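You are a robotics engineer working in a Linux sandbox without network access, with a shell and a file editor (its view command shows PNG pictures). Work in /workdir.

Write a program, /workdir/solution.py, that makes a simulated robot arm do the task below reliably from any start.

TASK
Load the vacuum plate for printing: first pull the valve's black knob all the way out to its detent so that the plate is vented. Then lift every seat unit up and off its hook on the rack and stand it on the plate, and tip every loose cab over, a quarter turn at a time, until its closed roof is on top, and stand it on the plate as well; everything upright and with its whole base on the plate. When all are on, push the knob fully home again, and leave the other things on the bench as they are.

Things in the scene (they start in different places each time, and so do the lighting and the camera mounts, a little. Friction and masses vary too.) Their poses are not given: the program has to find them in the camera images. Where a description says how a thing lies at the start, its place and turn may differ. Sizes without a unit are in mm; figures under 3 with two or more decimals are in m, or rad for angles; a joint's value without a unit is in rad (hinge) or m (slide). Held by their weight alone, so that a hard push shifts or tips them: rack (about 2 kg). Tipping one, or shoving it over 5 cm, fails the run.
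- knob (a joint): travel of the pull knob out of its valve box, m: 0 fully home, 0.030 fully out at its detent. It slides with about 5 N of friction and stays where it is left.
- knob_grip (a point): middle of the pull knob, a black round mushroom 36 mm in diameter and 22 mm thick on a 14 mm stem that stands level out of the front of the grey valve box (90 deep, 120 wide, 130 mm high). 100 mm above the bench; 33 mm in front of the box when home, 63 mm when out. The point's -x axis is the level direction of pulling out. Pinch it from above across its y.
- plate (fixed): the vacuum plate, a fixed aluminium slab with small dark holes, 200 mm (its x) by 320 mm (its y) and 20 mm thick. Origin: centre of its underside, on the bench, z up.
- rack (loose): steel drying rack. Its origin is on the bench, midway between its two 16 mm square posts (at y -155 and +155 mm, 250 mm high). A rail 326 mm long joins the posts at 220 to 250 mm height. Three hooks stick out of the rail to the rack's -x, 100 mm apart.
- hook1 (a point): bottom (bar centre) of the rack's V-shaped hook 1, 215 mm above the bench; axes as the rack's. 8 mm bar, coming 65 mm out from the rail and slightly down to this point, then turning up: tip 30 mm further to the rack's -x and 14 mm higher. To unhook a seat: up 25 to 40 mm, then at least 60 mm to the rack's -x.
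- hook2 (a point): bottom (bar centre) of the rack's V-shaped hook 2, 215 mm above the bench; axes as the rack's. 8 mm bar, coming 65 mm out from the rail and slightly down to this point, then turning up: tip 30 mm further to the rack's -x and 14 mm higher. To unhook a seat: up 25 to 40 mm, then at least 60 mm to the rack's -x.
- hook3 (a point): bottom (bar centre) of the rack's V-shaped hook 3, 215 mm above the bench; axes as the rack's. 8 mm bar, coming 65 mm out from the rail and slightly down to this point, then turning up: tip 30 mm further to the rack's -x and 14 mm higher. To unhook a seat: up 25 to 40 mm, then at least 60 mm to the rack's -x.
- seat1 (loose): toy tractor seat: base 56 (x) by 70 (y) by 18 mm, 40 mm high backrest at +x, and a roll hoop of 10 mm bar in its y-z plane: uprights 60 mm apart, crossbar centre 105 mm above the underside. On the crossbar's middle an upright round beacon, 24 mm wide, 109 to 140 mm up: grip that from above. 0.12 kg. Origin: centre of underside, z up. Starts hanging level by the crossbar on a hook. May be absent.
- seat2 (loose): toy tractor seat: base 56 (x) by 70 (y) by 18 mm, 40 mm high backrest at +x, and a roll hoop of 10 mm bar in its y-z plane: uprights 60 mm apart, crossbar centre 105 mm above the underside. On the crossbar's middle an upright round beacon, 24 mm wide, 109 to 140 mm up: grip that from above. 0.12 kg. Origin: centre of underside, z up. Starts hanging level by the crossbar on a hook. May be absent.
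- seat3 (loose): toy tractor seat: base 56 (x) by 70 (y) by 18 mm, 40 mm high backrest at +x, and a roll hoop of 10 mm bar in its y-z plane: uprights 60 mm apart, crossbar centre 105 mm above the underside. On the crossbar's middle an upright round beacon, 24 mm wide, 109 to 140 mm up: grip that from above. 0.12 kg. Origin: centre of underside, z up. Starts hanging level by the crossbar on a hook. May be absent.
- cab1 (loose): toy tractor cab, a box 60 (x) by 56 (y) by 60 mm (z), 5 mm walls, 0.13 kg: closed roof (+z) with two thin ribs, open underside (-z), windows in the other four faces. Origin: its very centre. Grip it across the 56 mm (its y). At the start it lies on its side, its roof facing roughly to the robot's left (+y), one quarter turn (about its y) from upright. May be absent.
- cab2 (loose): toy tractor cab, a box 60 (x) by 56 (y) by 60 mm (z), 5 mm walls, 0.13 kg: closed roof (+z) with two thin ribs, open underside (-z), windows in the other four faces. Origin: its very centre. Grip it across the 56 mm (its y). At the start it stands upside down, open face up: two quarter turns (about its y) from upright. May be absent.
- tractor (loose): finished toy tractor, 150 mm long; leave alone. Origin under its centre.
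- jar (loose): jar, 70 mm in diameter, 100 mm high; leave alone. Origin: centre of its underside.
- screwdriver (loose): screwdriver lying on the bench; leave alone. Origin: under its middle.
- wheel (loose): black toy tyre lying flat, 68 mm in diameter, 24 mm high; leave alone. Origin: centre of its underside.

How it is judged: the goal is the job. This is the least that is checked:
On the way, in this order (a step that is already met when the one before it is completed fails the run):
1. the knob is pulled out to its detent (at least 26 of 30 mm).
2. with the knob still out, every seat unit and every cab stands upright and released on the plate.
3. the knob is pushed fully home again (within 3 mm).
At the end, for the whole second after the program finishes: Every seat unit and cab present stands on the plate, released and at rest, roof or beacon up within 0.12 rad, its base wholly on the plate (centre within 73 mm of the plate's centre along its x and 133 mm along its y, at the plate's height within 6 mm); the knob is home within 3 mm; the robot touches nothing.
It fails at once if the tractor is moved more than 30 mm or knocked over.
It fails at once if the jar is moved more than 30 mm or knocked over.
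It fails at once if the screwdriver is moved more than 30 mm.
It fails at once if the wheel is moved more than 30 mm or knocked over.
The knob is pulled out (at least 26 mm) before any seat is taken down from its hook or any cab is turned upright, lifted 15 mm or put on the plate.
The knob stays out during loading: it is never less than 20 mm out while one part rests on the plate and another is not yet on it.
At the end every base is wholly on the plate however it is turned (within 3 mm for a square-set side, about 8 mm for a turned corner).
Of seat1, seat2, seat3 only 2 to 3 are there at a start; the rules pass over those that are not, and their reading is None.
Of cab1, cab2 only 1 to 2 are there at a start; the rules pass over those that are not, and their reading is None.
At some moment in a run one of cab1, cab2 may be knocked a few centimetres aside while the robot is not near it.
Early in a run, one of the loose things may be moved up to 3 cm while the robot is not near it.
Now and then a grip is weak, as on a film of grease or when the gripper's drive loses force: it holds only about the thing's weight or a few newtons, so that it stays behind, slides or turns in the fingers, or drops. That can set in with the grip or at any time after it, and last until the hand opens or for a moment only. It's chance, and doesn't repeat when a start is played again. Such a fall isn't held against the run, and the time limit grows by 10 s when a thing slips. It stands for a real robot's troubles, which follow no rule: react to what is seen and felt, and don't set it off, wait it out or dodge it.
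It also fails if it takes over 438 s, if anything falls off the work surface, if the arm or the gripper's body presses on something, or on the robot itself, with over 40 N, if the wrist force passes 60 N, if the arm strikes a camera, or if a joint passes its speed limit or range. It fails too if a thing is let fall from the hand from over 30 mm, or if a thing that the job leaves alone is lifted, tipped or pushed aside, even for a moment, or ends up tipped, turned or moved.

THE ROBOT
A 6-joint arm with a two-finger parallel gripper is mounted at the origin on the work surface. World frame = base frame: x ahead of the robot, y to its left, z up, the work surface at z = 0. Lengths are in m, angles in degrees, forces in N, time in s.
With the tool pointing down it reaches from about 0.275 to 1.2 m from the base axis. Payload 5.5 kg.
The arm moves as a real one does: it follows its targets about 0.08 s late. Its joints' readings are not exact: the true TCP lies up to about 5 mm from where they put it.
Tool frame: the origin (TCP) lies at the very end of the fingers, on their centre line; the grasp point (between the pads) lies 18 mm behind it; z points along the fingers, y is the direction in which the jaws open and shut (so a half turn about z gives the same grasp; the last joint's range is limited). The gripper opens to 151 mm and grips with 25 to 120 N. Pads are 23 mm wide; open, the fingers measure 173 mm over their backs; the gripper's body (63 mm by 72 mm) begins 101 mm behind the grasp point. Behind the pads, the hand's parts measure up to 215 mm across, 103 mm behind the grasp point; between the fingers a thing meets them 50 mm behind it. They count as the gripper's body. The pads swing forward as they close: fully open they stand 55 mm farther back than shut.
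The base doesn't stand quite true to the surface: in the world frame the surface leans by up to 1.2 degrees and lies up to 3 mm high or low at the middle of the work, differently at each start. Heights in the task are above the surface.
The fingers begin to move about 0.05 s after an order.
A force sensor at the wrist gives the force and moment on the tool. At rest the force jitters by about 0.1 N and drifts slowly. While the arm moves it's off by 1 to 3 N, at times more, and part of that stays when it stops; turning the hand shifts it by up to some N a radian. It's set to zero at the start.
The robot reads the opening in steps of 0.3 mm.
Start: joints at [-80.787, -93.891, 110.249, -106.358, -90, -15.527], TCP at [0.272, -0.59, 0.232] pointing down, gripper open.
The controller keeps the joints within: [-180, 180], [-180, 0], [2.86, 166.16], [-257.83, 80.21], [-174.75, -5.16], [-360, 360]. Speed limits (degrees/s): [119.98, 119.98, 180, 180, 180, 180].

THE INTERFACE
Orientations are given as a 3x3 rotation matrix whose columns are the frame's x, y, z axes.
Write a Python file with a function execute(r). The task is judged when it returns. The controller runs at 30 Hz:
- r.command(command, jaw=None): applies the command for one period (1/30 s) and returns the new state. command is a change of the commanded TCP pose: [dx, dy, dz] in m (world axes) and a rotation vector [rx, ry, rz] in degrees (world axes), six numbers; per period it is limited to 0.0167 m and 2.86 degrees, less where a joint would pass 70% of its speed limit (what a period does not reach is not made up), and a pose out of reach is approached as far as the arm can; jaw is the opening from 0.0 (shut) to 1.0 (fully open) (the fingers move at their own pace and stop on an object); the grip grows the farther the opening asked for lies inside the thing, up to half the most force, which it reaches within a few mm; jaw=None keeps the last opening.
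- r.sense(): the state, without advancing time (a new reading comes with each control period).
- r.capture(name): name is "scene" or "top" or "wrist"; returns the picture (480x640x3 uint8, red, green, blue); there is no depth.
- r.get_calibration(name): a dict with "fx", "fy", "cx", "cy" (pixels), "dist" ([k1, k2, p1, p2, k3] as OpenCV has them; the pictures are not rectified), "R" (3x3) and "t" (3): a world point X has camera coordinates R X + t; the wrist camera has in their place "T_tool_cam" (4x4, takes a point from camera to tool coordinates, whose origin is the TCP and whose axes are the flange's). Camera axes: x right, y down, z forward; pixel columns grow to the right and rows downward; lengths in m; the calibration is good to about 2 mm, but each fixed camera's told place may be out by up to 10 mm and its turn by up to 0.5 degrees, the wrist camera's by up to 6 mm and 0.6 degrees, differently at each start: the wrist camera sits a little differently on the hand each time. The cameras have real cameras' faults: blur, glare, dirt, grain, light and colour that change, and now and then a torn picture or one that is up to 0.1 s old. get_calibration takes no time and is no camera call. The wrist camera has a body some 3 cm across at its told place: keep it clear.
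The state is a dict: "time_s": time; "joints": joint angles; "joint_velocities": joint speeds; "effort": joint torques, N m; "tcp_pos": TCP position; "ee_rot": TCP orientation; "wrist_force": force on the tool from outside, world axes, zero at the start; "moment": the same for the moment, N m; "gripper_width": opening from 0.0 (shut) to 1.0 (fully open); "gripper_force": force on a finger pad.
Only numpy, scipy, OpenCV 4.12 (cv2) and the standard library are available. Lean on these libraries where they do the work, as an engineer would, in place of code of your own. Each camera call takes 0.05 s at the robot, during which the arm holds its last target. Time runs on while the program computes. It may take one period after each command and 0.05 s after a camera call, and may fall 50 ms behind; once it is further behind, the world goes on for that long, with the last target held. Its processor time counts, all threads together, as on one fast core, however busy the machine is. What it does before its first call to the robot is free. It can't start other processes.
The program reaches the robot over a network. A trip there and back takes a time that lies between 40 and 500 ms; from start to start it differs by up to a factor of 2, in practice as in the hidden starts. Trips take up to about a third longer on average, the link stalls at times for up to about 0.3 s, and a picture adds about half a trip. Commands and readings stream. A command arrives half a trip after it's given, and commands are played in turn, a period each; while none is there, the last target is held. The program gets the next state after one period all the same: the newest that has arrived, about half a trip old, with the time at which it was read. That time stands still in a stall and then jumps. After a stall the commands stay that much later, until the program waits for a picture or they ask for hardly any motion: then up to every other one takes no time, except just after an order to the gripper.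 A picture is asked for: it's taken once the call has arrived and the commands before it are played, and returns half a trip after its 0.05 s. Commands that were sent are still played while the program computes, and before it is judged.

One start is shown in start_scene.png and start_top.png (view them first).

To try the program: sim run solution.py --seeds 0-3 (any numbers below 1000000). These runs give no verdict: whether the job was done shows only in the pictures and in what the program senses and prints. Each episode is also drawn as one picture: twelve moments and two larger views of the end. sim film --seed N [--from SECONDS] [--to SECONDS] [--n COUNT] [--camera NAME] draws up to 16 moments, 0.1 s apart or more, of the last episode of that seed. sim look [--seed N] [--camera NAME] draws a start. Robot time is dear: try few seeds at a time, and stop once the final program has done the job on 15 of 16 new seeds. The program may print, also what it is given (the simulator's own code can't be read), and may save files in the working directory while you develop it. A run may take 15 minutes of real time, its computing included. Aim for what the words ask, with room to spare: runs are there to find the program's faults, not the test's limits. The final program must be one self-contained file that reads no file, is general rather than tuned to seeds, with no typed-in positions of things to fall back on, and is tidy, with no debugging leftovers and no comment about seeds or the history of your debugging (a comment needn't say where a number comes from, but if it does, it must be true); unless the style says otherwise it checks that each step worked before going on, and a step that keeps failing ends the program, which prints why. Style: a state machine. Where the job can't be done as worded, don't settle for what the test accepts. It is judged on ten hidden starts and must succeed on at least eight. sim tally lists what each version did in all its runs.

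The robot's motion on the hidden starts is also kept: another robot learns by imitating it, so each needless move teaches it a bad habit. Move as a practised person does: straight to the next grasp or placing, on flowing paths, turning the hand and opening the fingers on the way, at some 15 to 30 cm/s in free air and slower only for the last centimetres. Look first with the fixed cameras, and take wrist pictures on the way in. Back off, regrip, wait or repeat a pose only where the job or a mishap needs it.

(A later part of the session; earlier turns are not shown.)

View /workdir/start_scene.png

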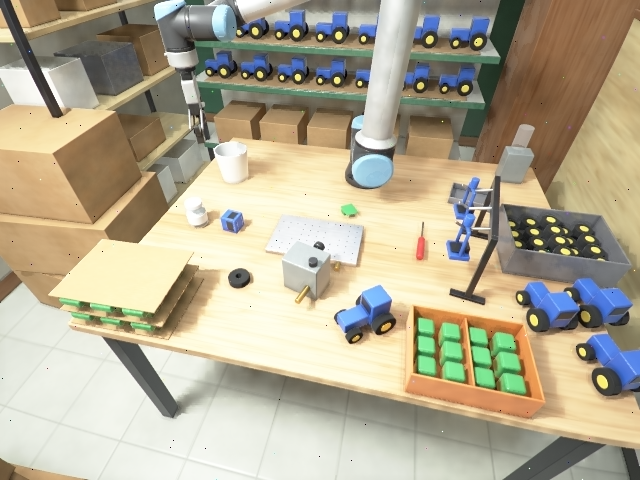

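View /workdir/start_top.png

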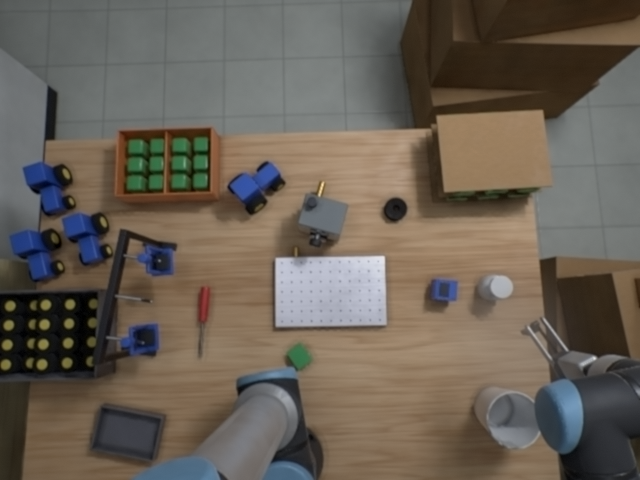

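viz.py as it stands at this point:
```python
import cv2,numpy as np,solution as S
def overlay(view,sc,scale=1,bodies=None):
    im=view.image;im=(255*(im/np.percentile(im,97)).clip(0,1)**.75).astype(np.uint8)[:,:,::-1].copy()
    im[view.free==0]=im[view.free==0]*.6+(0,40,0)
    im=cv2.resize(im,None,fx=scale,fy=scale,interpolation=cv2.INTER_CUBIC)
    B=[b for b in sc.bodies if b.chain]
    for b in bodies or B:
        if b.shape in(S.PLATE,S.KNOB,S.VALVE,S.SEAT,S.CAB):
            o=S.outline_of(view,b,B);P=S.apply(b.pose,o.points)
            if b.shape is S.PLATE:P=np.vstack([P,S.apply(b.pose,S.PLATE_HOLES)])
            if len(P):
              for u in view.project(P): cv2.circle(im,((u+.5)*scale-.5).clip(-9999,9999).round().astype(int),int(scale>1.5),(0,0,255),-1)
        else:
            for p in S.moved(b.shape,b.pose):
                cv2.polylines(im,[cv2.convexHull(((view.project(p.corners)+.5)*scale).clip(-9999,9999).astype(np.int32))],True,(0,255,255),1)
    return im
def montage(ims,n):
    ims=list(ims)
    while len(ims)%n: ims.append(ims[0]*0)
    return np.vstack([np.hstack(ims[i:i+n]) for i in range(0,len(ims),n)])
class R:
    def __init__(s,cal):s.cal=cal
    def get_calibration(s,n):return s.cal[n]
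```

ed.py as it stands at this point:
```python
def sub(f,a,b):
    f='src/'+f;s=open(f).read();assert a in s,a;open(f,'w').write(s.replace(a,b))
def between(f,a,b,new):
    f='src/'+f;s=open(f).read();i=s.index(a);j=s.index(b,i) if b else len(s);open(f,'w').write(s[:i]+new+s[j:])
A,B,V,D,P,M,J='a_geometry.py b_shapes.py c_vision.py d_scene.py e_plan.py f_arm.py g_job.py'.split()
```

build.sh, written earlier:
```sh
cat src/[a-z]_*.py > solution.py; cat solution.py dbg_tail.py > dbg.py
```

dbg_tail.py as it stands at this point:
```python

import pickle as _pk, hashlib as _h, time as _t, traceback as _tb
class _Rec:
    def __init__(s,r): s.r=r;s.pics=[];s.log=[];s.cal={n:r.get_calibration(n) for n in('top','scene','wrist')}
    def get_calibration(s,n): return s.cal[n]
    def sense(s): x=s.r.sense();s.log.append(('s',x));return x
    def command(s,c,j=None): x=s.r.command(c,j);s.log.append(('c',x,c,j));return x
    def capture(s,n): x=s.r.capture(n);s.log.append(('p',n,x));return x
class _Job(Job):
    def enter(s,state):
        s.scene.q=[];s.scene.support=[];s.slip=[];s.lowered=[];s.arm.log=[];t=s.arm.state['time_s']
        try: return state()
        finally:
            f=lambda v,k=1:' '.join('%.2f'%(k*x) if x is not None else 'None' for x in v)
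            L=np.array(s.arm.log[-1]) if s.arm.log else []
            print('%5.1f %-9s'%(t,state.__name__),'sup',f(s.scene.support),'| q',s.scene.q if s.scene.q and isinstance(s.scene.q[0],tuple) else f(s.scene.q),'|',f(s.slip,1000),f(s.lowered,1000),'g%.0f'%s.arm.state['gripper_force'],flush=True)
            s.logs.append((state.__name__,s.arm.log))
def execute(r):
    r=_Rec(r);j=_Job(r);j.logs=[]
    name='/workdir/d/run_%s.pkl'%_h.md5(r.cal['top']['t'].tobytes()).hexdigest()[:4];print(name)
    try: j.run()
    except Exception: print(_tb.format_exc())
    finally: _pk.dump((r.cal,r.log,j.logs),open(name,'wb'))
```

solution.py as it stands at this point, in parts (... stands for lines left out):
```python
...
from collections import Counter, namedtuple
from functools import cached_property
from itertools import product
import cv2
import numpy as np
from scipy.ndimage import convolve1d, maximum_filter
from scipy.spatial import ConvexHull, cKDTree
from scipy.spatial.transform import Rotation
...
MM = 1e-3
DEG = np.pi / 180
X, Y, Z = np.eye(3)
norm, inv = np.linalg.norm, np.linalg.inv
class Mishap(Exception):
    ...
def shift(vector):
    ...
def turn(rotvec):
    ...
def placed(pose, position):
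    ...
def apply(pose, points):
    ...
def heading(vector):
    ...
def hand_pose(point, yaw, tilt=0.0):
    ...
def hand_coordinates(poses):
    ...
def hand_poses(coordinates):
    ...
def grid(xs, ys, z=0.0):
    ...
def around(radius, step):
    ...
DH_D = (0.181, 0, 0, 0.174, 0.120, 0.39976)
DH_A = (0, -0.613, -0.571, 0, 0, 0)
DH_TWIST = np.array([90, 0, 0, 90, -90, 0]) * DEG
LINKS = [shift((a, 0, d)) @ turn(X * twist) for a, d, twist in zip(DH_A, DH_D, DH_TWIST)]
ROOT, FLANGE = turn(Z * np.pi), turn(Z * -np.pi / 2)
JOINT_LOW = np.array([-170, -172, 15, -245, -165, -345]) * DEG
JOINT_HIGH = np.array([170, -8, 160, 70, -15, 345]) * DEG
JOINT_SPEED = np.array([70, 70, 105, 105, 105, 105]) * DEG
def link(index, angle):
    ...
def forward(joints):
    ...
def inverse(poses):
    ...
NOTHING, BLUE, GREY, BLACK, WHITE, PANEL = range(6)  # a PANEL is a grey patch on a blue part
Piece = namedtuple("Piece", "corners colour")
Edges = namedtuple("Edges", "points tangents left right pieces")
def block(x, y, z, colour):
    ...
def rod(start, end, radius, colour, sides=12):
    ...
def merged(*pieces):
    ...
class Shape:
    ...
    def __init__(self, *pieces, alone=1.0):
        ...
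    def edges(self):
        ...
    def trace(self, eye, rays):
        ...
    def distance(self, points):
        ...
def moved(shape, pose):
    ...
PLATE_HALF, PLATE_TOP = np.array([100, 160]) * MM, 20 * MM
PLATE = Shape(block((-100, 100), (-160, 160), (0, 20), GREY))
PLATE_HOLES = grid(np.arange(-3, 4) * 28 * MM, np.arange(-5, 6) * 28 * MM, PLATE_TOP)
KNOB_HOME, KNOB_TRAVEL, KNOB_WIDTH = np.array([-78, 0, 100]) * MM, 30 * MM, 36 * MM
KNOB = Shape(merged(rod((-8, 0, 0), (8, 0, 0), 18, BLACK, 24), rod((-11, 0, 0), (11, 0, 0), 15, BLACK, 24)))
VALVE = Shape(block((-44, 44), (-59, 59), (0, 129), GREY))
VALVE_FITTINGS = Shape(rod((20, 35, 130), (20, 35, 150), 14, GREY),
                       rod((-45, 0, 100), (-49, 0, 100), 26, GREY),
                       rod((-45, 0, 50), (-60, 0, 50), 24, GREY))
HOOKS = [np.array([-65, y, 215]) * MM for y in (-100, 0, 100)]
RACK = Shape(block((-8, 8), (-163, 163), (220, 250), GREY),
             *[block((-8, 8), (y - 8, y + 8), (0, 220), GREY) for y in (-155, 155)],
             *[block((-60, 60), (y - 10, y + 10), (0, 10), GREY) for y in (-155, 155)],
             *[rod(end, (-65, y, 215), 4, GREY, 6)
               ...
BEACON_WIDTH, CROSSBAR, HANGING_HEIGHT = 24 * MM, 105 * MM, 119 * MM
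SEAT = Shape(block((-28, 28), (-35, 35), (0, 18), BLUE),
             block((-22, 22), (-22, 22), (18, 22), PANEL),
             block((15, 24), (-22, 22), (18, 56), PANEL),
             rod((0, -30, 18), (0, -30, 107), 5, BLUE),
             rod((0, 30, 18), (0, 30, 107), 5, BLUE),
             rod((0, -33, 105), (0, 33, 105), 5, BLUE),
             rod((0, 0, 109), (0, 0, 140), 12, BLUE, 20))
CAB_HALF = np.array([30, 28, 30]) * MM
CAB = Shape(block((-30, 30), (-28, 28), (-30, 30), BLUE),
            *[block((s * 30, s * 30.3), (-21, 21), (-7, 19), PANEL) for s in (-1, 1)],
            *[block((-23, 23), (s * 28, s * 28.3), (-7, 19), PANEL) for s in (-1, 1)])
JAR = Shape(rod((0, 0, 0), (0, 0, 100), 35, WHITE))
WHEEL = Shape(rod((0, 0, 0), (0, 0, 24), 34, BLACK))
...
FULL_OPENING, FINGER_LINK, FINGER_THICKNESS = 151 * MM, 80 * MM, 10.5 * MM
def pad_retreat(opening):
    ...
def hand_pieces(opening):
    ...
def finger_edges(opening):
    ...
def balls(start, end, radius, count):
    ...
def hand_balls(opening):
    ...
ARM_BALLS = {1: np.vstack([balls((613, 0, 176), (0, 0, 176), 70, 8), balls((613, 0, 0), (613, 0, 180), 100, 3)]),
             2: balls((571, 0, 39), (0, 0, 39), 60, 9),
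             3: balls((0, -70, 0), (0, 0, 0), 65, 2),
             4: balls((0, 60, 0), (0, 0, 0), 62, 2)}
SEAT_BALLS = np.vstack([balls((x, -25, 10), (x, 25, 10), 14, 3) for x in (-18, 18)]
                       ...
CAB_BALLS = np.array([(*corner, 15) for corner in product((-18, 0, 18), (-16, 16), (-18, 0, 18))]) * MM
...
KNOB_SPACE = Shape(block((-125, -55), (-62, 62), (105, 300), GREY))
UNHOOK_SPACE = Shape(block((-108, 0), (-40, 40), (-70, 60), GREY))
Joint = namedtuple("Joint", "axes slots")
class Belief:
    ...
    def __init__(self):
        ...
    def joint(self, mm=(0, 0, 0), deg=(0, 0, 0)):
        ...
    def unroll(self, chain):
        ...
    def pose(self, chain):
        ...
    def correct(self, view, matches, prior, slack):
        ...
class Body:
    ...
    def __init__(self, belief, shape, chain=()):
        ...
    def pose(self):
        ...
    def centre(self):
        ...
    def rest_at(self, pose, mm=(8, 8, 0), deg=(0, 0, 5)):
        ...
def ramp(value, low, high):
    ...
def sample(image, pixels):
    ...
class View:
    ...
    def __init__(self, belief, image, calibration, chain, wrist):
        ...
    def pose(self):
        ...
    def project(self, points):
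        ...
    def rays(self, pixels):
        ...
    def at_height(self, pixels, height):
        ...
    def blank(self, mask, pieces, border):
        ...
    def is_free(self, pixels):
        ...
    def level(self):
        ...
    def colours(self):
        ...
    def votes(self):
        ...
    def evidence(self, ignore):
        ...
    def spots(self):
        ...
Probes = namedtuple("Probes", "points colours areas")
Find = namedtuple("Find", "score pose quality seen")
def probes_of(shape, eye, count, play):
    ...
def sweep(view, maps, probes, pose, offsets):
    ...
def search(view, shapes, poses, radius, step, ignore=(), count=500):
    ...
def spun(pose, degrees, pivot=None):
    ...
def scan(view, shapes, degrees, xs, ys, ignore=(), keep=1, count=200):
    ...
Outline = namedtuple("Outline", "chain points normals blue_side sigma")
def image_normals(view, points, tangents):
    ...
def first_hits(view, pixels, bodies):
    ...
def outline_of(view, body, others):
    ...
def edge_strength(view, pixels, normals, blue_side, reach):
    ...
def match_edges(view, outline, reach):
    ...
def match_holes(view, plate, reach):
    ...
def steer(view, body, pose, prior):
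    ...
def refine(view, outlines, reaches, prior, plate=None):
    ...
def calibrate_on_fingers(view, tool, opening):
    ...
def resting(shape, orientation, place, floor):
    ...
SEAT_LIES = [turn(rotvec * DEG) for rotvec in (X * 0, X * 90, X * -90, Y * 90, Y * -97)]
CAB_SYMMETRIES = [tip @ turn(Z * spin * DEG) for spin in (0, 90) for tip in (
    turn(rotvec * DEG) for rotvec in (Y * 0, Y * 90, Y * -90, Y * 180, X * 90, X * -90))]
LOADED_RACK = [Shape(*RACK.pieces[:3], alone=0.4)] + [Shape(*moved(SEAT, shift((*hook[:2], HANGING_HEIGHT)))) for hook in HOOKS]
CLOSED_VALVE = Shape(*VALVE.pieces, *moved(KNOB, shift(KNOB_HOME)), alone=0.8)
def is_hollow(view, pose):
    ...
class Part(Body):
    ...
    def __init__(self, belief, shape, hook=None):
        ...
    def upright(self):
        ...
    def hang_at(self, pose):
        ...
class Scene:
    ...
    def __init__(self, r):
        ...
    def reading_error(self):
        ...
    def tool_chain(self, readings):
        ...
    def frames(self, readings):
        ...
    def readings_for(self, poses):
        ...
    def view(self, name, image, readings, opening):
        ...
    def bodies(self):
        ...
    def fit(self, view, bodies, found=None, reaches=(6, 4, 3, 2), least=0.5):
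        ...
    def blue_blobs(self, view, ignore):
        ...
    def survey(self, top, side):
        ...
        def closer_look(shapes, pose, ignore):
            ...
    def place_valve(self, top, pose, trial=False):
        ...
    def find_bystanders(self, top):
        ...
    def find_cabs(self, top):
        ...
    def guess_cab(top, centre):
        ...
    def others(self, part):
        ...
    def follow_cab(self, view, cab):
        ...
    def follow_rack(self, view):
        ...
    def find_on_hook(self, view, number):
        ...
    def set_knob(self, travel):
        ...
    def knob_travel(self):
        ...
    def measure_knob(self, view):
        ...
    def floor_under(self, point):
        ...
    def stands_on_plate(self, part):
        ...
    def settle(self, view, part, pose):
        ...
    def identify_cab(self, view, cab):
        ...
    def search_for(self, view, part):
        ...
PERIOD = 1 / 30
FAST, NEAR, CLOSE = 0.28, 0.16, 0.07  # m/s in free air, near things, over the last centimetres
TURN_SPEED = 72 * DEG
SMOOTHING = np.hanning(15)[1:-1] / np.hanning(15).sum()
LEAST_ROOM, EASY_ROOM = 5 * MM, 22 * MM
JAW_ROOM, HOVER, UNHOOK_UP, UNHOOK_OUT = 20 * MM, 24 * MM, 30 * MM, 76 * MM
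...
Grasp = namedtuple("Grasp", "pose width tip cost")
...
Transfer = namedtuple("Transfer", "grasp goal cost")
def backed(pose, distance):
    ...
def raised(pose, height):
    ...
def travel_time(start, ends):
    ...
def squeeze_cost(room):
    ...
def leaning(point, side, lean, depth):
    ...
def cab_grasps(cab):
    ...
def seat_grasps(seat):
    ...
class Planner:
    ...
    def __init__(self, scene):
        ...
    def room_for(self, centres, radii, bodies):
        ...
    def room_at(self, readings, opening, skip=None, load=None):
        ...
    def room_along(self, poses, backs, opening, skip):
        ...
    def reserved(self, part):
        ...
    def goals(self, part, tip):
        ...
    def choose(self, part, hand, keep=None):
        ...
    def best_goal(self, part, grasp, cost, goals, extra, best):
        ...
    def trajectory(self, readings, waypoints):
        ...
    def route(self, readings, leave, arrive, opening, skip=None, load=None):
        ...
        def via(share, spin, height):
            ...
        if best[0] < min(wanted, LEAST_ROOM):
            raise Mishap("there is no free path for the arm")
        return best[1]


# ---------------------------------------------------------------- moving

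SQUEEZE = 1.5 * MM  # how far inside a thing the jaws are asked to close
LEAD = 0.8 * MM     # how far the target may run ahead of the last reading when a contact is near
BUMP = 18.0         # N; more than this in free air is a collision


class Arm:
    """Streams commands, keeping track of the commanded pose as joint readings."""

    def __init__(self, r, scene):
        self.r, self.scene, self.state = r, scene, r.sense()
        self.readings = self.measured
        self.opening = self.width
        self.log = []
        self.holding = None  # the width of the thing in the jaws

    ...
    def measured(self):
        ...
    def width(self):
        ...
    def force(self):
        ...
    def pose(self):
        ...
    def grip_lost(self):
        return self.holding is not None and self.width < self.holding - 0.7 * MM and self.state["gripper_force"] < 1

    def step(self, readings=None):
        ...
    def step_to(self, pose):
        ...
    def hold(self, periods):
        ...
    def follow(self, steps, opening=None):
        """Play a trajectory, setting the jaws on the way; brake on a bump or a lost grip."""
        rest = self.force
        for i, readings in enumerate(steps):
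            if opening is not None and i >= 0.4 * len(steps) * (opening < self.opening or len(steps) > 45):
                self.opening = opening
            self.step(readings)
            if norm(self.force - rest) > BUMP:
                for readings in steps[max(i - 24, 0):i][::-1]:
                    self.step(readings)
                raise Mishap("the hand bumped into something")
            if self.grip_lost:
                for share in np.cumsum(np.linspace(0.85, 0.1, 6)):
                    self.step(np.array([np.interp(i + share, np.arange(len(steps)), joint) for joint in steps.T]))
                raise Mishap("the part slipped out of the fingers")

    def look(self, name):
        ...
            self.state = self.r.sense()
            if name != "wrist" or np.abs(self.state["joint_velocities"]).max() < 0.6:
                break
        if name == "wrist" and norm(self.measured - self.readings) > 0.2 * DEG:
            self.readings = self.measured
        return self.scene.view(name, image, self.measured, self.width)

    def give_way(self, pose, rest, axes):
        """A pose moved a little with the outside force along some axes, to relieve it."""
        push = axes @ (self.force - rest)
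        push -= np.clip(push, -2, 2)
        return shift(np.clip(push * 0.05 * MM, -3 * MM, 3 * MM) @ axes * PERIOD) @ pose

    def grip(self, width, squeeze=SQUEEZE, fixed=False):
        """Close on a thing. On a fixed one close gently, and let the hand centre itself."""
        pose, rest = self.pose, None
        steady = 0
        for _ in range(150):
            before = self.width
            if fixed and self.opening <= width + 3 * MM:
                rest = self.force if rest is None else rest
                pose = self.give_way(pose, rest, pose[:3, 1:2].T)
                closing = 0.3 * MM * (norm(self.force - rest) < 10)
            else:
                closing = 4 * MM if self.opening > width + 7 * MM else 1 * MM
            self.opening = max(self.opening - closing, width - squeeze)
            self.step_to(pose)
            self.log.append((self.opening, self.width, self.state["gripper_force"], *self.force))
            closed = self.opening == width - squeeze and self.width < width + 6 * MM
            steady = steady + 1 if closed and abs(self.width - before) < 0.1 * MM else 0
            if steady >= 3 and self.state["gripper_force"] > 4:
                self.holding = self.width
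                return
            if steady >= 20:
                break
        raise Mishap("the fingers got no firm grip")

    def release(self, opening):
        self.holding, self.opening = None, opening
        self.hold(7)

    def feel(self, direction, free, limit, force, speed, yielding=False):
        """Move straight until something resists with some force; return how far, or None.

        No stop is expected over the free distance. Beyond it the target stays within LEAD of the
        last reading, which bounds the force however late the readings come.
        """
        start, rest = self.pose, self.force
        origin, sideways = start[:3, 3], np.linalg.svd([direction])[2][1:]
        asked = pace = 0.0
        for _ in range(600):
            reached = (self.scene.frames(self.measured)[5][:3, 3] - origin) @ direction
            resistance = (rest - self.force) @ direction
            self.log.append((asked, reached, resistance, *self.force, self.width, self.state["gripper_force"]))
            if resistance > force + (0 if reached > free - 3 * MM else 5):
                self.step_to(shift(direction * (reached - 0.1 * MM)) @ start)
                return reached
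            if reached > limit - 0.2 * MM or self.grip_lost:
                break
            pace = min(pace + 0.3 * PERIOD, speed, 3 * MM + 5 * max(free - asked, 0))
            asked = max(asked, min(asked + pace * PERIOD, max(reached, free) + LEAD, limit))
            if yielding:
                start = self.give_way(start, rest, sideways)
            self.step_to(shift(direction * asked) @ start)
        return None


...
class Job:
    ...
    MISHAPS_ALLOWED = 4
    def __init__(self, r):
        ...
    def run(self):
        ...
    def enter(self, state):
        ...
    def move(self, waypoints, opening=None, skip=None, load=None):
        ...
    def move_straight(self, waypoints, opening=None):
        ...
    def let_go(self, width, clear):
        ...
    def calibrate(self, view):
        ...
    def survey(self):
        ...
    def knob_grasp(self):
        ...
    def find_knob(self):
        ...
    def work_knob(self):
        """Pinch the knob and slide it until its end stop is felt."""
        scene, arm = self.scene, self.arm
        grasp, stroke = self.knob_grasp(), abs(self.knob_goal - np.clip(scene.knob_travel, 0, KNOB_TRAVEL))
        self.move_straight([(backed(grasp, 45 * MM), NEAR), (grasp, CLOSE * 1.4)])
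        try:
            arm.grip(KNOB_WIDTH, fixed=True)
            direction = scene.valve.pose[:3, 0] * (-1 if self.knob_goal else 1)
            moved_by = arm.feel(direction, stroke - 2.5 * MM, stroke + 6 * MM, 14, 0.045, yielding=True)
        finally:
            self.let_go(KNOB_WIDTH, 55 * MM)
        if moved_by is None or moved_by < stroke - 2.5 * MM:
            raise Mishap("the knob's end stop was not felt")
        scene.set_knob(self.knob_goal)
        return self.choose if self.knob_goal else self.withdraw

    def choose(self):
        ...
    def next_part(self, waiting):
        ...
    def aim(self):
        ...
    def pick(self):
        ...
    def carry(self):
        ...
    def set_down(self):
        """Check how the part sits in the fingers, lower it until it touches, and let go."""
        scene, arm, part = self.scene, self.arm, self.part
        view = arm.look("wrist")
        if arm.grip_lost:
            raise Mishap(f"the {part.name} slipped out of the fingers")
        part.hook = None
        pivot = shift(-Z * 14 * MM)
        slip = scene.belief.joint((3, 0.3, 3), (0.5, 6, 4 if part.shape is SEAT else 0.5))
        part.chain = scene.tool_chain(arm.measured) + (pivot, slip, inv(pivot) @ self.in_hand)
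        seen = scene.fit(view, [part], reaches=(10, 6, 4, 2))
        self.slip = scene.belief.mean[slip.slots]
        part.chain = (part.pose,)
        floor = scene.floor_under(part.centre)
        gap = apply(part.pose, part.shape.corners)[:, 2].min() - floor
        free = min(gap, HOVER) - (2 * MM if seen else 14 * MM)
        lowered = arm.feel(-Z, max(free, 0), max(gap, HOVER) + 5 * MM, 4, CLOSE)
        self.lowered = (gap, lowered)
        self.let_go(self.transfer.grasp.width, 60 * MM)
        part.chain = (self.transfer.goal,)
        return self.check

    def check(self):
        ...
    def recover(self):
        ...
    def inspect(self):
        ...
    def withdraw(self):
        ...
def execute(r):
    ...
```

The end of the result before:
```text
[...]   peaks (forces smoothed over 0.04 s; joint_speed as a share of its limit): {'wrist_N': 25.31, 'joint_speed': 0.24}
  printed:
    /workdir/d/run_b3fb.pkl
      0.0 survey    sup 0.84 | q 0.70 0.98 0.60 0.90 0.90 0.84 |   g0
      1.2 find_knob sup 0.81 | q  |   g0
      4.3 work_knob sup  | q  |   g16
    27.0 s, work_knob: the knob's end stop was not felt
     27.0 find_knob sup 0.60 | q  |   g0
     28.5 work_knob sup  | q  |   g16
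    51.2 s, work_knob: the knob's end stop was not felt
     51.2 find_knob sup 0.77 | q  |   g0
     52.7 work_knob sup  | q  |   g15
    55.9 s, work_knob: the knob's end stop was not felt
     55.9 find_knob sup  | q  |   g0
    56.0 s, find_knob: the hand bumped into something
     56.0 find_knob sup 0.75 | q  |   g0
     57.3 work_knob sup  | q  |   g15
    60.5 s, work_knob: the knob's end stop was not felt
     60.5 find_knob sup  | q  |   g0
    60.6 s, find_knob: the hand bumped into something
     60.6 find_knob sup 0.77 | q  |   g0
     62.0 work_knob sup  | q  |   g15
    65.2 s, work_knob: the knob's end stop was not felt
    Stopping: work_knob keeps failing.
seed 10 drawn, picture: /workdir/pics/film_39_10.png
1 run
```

```bash
cd /workdir; python3 - <<'E'
import pickle,numpy as np
np.set_printoptions(precision=2,suppress=True,linewidth=200)
cal,log,logs=pickle.load(open('d/run_b3fb.pkl','rb'))
W=[l for n,l in logs if n=='work_knob']
for w in (W[0],W[2]):
    g=np.array([x for x in w if len(x)==6]);f=np.array([x for x in w if len(x)==8])
    g[:,:2]*=1000;f[:,[0,1,6]]*=1000
    print(g[::2]);print(f[:90:3]);print(f[-1])
E
```

```text
[[56.   59.91  0.    0.31 -0.56 -0.82]
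 [48.   59.91  0.   -0.23 -0.57 -0.89]
 [40.   59.91  0.    0.12 -0.26 -1.02]
 [38.7  59.91  0.    0.16 -0.2  -0.44]
 [38.1  58.61  0.    0.25 -0.24 -0.31]
 [37.5  51.87  0.    0.13 -0.24 -0.24]
 [36.9  42.79  0.    0.24 -0.45 -0.23]
 [36.3  38.9   0.    0.18 -0.51 -0.29]
 [35.7  38.38  0.    0.2  -0.32 -0.19]
 [35.1  37.86  0.    0.25 -0.41 -0.28]
 [34.5  37.35  0.05  0.16 -0.17 -0.18]
 [34.5  36.57  1.27 -0.51  2.21  1.82]
 [34.5  36.05  2.24 -1.15  4.12  3.58]
 [34.5  35.53  5.96 -1.78  4.04  4.76]
 [34.5  35.01 13.59 -2.58  4.39  6.65]
 [34.5  35.01 15.33 -2.73  4.19  6.4 ]]
[[ 0.   -0.02  0.   -2.49  4.29  6.44 35.01 15.33]
 [ 2.   -0.02 -0.12 -2.61  4.29  6.34 35.01 15.33]
 [ 6.33 -0.02  0.02 -2.47  4.1   6.19 35.01 15.33]
 [10.83  0.02  1.78 -0.71  4.14  5.59 35.01 15.3 ]
 [15.33  1.34  8.62  6.13  3.85 -0.12 35.01 15.17]
 [19.83  4.89  8.61  6.12  3.84  0.46 35.01 15.19]
 [23.32  8.99  8.15  5.65  4.72  0.97 35.01 15.2 ]
 [25.33 13.88  8.32  5.81  5.55  0.76 35.01 15.22]
 [26.5  17.99  7.93  5.43  5.48  1.29 35.01 15.26]
 [27.17 22.3   7.85  5.34  5.96  1.62 35.01 15.3 ]
 [27.56 24.51  7.76  5.25  6.22  1.83 35.01 15.34]
 [27.86 25.78  7.81  5.3   6.32  1.97 35.01 15.36]
 [28.16 26.46  7.58  5.06  6.58  2.43 35.01 15.38]
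 [28.3  26.93  7.67  5.15  6.61  2.44 35.01 15.4 ]
 [28.3  27.18  7.6   5.07  7.    2.75 35.01 15.41]
 [28.3  27.5   7.62  5.1   6.99  3.   35.01 15.43]
 [28.45 27.68  7.68  5.16  6.85  3.09 35.01 15.44]
 [28.49 27.69  7.72  5.2   6.96  3.1  35.01 15.44]
 [28.49 27.69  7.66  5.14  6.98  3.22 35.01 15.45]
 [28.55 27.77  7.59  5.06  7.01  3.46 35.01 15.45]
 [28.64 27.85  7.48  4.96  6.9   3.38 35.01 15.46]
 [28.65 27.85  7.61  5.09  7.13  3.49 35.01 15.46]
 [28.66 27.89  7.56  5.03  6.9   3.47 35.01 15.46]
 [28.75 27.98  7.77  5.24  6.9   3.7  35.01 15.47]
 [28.81 28.01  7.71  5.19  6.98  3.57 35.01 15.47]
 [28.81 28.02  7.63  5.11  6.9   3.6  35.01 15.47]
 [28.87 28.09  7.81  5.29  6.93  3.53 35.01 15.48]
 [28.93 28.15  7.6   5.08  6.95  3.53 35.01 15.48]
 [28.95 28.16  7.54  5.02  7.02  3.56 35.01 15.48]
 [28.98 28.2   7.76  5.24  6.96  3.55 35.01 15.48]]
[29.25 28.41  8.25  5.73  6.39  4.63 35.01 15.55]
[[56.   59.91  0.    0.72 -0.4  -0.52]
 [48.   59.91  0.    0.53 -0.36 -0.68]
 [40.   59.91  0.   -0.19 -0.18 -0.16]
 [38.7  59.91  0.   -0.13 -0.36 -0.26]
 [38.1  59.91  0.   -0.24 -0.76 -0.06]
 [37.5  52.91  0.   -0.1  -0.46  0.11]
 [36.9  45.64  0.   -0.17 -0.4   0.19]
 [36.3  39.42  0.   -0.16 -0.59  0.12]
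 [35.7  38.38  0.17 -0.08 -0.06  0.33]
 [35.1  37.86  1.09 -0.5   1.71  1.92]
 [34.5  37.09  2.44 -1.44  4.4   4.27]
 [34.5  36.57  3.45 -2.05  6.46  6.28]
 [34.5  36.05  4.47 -2.72  8.34  8.28]
 [34.5  35.53  7.64 -3.33  9.31 10.03]
 [34.5  35.01 13.78 -4.2   9.42 11.48]
 [34.5  35.01 15.5  -4.07  9.31 11.01]]
[[ 0.   -0.02  0.   -4.13  9.34 10.99 35.01 15.5 ]
 [ 1.06 -0.02  0.2  -3.93  9.04 10.82 35.01 15.5 ]
 [ 1.75 -0.03  0.28 -3.85  9.09 10.76 35.01 15.49]
 [ 2.15  0.02  1.88 -2.25  9.04  9.91 35.01 15.46]
 [ 2.45  0.27 12.63  8.51  7.96  2.16 35.01 15.18]]
[ 2.55  0.34 15.45 11.33  7.65 -0.02 35.01 15.12]
```

```bash
cd /workdir; python3 - <<'E'
import pickle,numpy as np,solution as S
from viz import *
d=pickle.load(open('d/s1.pkl','rb'));sc=S.Scene(R({n:d[n][0] for n in('top','scene','wrist')}));q=np.radians(d['s']['joints'])
V={n:sc.view(n,d[n][1][0],q,.151) for n in('top','scene','wrist')}
def tri(*obs):
    A=np.zeros((3,3));b=np.zeros(3)
    for n,u in obs:
        r=V[n].rays(np.array([u],float))[0];r/=np.linalg.norm(r);M=np.eye(3)-np.outer(r,r);A+=M;b+=M@V[n].pose[:3,3]
    return np.linalg.solve(A,b).round(3)
print('cup rim',tri(('scene',(234,140)),('wrist',(545,315))), V['wrist'].at_height(np.array([[445.,320],[545,217]]),.11).round(3))
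print('card',tri(('top',(436,190)),('scene',(192,249))),tri(('top',(432,112)),('scene',(148,318))), V['top'].at_height(np.array([[424.,200],[290,354]]),0).round(3))
E
python3 - <<'E'
from ed import *
sub(M,"""LEAD = 0.8 * MM     # how far the target may run ahead of the last reading when a contact is near
""","")
sub(M,"SQUEEZE = 1.5 * MM","SQUEEZE = 1.8 * MM")
sub(M,'''self.holding is not None and self.width < self.holding - 0.7 * MM and self.state["gripper_force"] < 1''','''self.holding is not None and self.width < self.holding - 0.4 * MM and self.state["gripper_force"] < 0.2''')
sub(M,"""        rest = self.force
        for i, readings""","""        limit = max(BUMP, norm(self.force) + 8)
        for i, readings""")
sub(M,"norm(self.force - rest) > BUMP","norm(self.force) > limit")
between(M,"    def give_way","    def grip(",'''    def give_way(self, pose):
        """A pose moved a little along the jaws' axis with the outside force, to relieve it."""
        push = pose[:3, 1] @ (self.force - self.unloaded)
        push -= np.clip(push, -2, 2)
        return pose @ shift(Y * np.clip(push * 0.1 * MM, -3 * MM, 3 * MM) * PERIOD)

''')
sub(M,"""        pose, rest = self.pose, None
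        steady = 0
""","""        pose, steady, self.unloaded = self.pose, 0, self.force
""")
sub(M,"""                rest = self.force if rest is None else rest
                pose = self.give_way(pose, rest, pose[:3, 1:2].T)
                closing = 0.3 * MM * (norm(self.force - rest) < 10)""","""                pose = self.give_way(pose)
                closing = 0.3 * MM * (abs(pose[:3, 1] @ (self.force - self.unloaded)) < 10)""")
sub(M,"        self.log = []\n","        self.log = []\n        self.unloaded = self.force\n")
sub(M,"force, speed, yielding=False):","force, speed, lead, yielding=False):")
sub(M,"stays within LEAD of the","stays within a lead of the")
sub(M,"""        origin, sideways = start[:3, 3], np.linalg.svd([direction])[2][1:]
        asked = pace = 0.0
        for _ in range(600):""","""        origin, asked, pace = start[:3, 3], 0.0, 0.0
        for _ in range(300):""")
sub(M,"speed, 3 * MM + 5 * max(free - asked, 0))","speed, 2 * MM + lead + 5 * max(free - asked, 0))")
sub(M,"max(reached, free) + LEAD, limit))","max(reached, free) + lead))")
sub(M,"if reached > limit - 0.2 * MM or","if reached > limit or")
sub(M,"self.give_way(start, rest, sideways)","self.give_way(start)")
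sub(M,"        start, rest = self.pose, self.force\n","        start, rest = self.pose, self.unloaded if yielding else self.force\n")
sub(J,"stroke - 2.5 * MM, stroke + 6 * MM, 14, 0.045, yielding=True)","stroke - 2 * MM, stroke + 5 * MM, 15, 0.045, 2.8 * MM, yielding=True)")
sub(J,"5 * MM, 4, CLOSE)","5 * MM, 4, CLOSE, 1 * MM)")
E
sh build.sh; sim run dbg.py --seeds 10
```

```text
cup rim [ 0.12  -0.576  0.151] [[ 0.163 -0.529  0.11 ]
 [ 0.137 -0.634  0.11 ]]
card [ 0.722 -0.444  0.135] [ 0.95  -0.449  0.115] [[ 0.723 -0.436  0.   ]
 [ 0.282 -0.038  0.   ]]
seed 10: ran (102.22 s, 4.76 s of it while the program computed)
  peaks (forces smoothed over 0.04 s; joint_speed as a share of its limit): {'wrist_N': 30.48, 'joint_speed': 0.57}
  printed:
    /workdir/d/run_b3fb.pkl
      0.0 survey    sup 0.84 | q 0.70 0.98 0.60 0.90 0.90 0.84 |   g0
      1.2 find_knob sup 0.78 | q  |   g0
      4.5 work_knob sup  | q  |   g18
      8.9 choose    sup  | q 0.89 0.89 0.83 |   g0
      9.3 aim       sup 0.58 | q 0.67 0.74 0.56 |   g0
     12.4 pick      sup  | q  |   g19
     14.4 carry     sup  | q  |   g19
     16.3 set_down  sup 0.81 | q  | -0.48 -0.07 1.14 9.28 -1.52 42.08 22.33 24.03 g20
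     19.5 check     sup 0.71 | q  |   g0
     20.1 choose    sup  | q  |   g0
     20.1 aim       sup 0.59 | q 0.63 -0.61 0.76 |   g0
     22.4 pick      sup  | q  |   g19
     24.4 carry     sup  | q  |   g19
     26.1 set_down  sup 0.73 | q  | 0.05 0.02 1.22 -1.31 -8.09 -1.02 22.49 24.25 g20
     29.4 check     sup 0.67 | q  |   g0
     30.0 choose    sup  | q  |   g0
     30.0 aim       sup 0.49 | q 0.82 -0.68 -0.72 |   g0
    32.4 s, aim: the seat is not where it was expected
     32.4 recover   sup  | q 0.77 -0.68 -0.73 |   g0
     33.6 aim       sup 0.51 | q 0.76 -1.00 -0.60 |   g0
     34.8 pick      sup  | q  |   g19
     36.7 carry     sup  | q  |   g19
     38.6 set_down  sup 0.68 | q  | 0.25 0.06 0.21 -3.76 -3.21 -12.05 23.49 24.45 g20
     41.6 check     sup 0.70 | q  |   g0
     42.2 choose    sup  | q  |   g0
     42.6 aim       sup 0.83 | q [(0, np.float64(1.12)), (6, np.float64(0.85))] |   g0
     45.2 pick      sup  | q  |   g42
     47.4 carry     sup  | q  |   g42
     48.2 set_down  sup 0.87 | q  | -0.57 -0.06 1.19 -0.15 -29.53 -0.56 22.14 23.76 g43
     51.4 check     sup 0.70 | q [(0, np.float64(0.98)), (6, np.float64(0.76))] |   g0
     51.9 pick      sup  | q  |   g42
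     53.9 carry     sup  | q  |   g42
     55.9 set_down  sup 0.51 | q  | -1.30 0.09 -2.18 1.33 13.70 2.52 26.56 25.65 g43
     59.2 check     sup 0.54 | q [(0, np.float64(0.8))] |   g0
     59.8 choose    sup  | q  |   g0
     59.8 aim       sup 0.91 | q [(0, np.float64(1.18))] |   g0
     62.7 pick      sup  | q  |   g42
     65.0 carry     sup  | q  |   g42
     67.7 set_down  sup 0.80 | q  | 0.44 0.03 1.92 0.33 30.41 -3.99 22.52 24.38 g43
     71.0 check     sup 0.75 | q [(0, np.float64(1.05)), (6, np.float64(0.71))] |   g0
     71.5 pick      sup  | q  |   g42
     74.4 carry     sup  | q  |   g42
     76.3 set_down  sup 0.41 | q  | 0.00 0.00 0.00 0.00 0.00 0.00 23.96 24.16 g44
     82.8 check     sup 0.41 | q [(0, np.float64(0.69)), (6, np.float64(0.66))] |   g0
    83.4 s, check: the cab does not rest as it was set down
     83.4 recover   sup  | q  |   g0
     85.9 aim       sup 0.79 | q [(0, np.float64(1.1)), (6, np.float64(0.72))] |   g0
     87.8 pick      sup  | q  |   g42
     90.2 carry     sup  | q  |   g42
     90.8 set_down  sup 0.86 | q  | 0.77 0.00 0.48 -0.48 2.31 0.91 23.57 24.00 g44
     93.7 check     sup 0.87 | q [(0, np.float64(1.19)), (6, np.float64(0.8))] |   g0
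     94.2 choose    sup  | q  |   g0
     94.2 inspect   sup  | q  |   g0
     94.2 find_knob sup 0.37 | q  |   g0
    97.1 s, find_knob: the valve and its knob do not show in the wrist picture
     97.1 find_knob sup 0.36 | q  |   g0
    97.9 s, find_knob: the valve and its knob do not show in the wrist picture
     97.9 find_knob sup 0.36 | q  |   g0
    98.8 s, find_knob: the valve and its knob do not show in the wrist picture
     98.8 find_knob sup 0.36 | q  |   g0
    99.7 s, find_knob: the valve and its knob do not show in the wrist picture
     99.7 find_knob sup 0.36 | q  |   g0
    100.6 s, find_knob: the valve and its knob do not show in the wrist picture
    Stopping: find_knob keeps failing.
seed 10 drawn, picture: /workdir/pics/film_40_10.png
1 run
```

```bash
cd /workdir; python3 - <<'E'
s=open('dbg_tail.py').read()
s=s.replace("class _Job(Job):\n",'''import io as _io
_G={id(v):k for k,v in list(globals().items()) if isinstance(v,Shape) or (isinstance(v,type) and v.__module__==Job.__module__)}
class _P(_pk.Pickler):
    def persistent_id(s,o): return _G.get(id(o))
def _snap(o):
    b=_io.BytesIO();_P(b).dump(o);return b.getvalue()
class _Job(Job):
    def __init__(s,r):
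        super().__init__(r);s.shots=[];look=s.arm.look
        def spy(name):
            v=look(name);img=[x for x in r.log[-6:] if x[0]=='p'][-1][2]
            s.shots.append(dict(state=s.now,t=s.arm.state['time_s'],cam=name,img=img,q=s.arm.measured,w=s.arm.width,goal=s.knob_goal,before=_snap((s.scene,s.part,s.in_hand))));return v
        s.arm.look=spy
''')
s=s.replace("s.scene.q=[];","s.now=state.__name__;s.scene.q=[];")
s=s.replace("            L=np","            for x in s.shots:\n                if 'after' not in x: x['after']=_snap((s.scene,s.part,s.in_hand))\n            L=np")
s=s.replace("(r.cal,r.log,j.logs)","(r.cal,[x for x in r.log if x[0]!='p'],j.logs,j.shots)")
s=s.replace("s.scene.q if s.scene.q and isinstance(s.scene.q[0],tuple)","[(a,float(b)) for a,b in s.scene.q] if s.scene.q and isinstance(s.scene.q[0],tuple)")
open('dbg_tail.py','w').write(s)
E
cat >> viz.py <<'E'
import pickle,io
class U(pickle.Unpickler):
    def persistent_load(s,k): return getattr(S,k)
def thaw(b): return U(io.BytesIO(b)).load()
def shots(n): return pickle.load(open(f'd/run_{n}.pkl','rb'))[3]
E
cat > show.py <<'E'
import sys;from viz import *
sh=[x for x in shots(sys.argv[1]) if x['state']!='survey'];sel=sys.argv[2] if len(sys.argv)>2 else "x['cam']=='wrist'"
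z=int(sys.argv[3]) if len(sys.argv)>3 else 1
o=[]
for x in sh:
    if not eval(sel): continue
    sc,part,ih=thaw(x['after'])
    if x['state']=='set_down': part.chain=sc.tool_chain(x['q'])+(ih,)
    v=sc.view(x['cam'],x['img'],x['q'],x['w']);im=overlay(v,sc,z)
    im=im[:400] if z==1 else im[70*z:330*z,200*z:500*z].copy()
    cv2.putText(im,'%s %.1f'%(x['state'],x['t']),(8,24),0,.7,(255,255,255),2);o.append(im)
cv2.imwrite('d/z.png',montage(o,3))
E
sh build.sh; sim run dbg.py --seeds 10 | grep -E "seed|s, |Done|Stop"; python3 show.py b3fb "x['cam']=='wrist' and x['t']<99 and x['state']!='recover'" 2
```

View /workdir/d/z.png

```text
seed 10: stopped at 116.02 s: the program stopped with an error, or used up its computing time (116.02 s, 5.42 s of it while the program computed)
    64.9 s, check: the cab does not rest as it was set down
    99.3 s, check: the cab does not rest as it was set down
    112.5 s, find_knob: the valve and its knob do not show in the wrist picture
    113.4 s, find_knob: the valve and its knob do not show in the wrist picture
    114.2 s, find_knob: the valve and its knob do not show in the wrist picture
    115.1 s, find_knob: the valve and its knob do not show in the wrist picture
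    115.9 s, find_knob: the valve and its knob do not show in the wrist picture
    Stopping: find_knob keeps failing.
seed 10 drawn, picture: /workdir/pics/film_41_10.png
Traceback (most recent call last):
  File "/workdir/show.py", line 2, in <module>
    sh=[x for x in shots(sys.argv[1]) if x['state']!='survey'];sel=sys.argv[2] if len(sys.argv)>2 else "x['cam']=='wrist'"
                   ~~~~~^^^^^^^^^^^^^
  File "/workdir/viz.py", line 28, in shots
    def shots(n): return pickle.load(open(f'd/run_{n}.pkl','rb'))[3]
                         ~~~~~~~~~~~^^^^^^^^^^^^^^^^^^^^^^^^^^^^^
_pickle.UnpicklingError: pickle data was truncated
```

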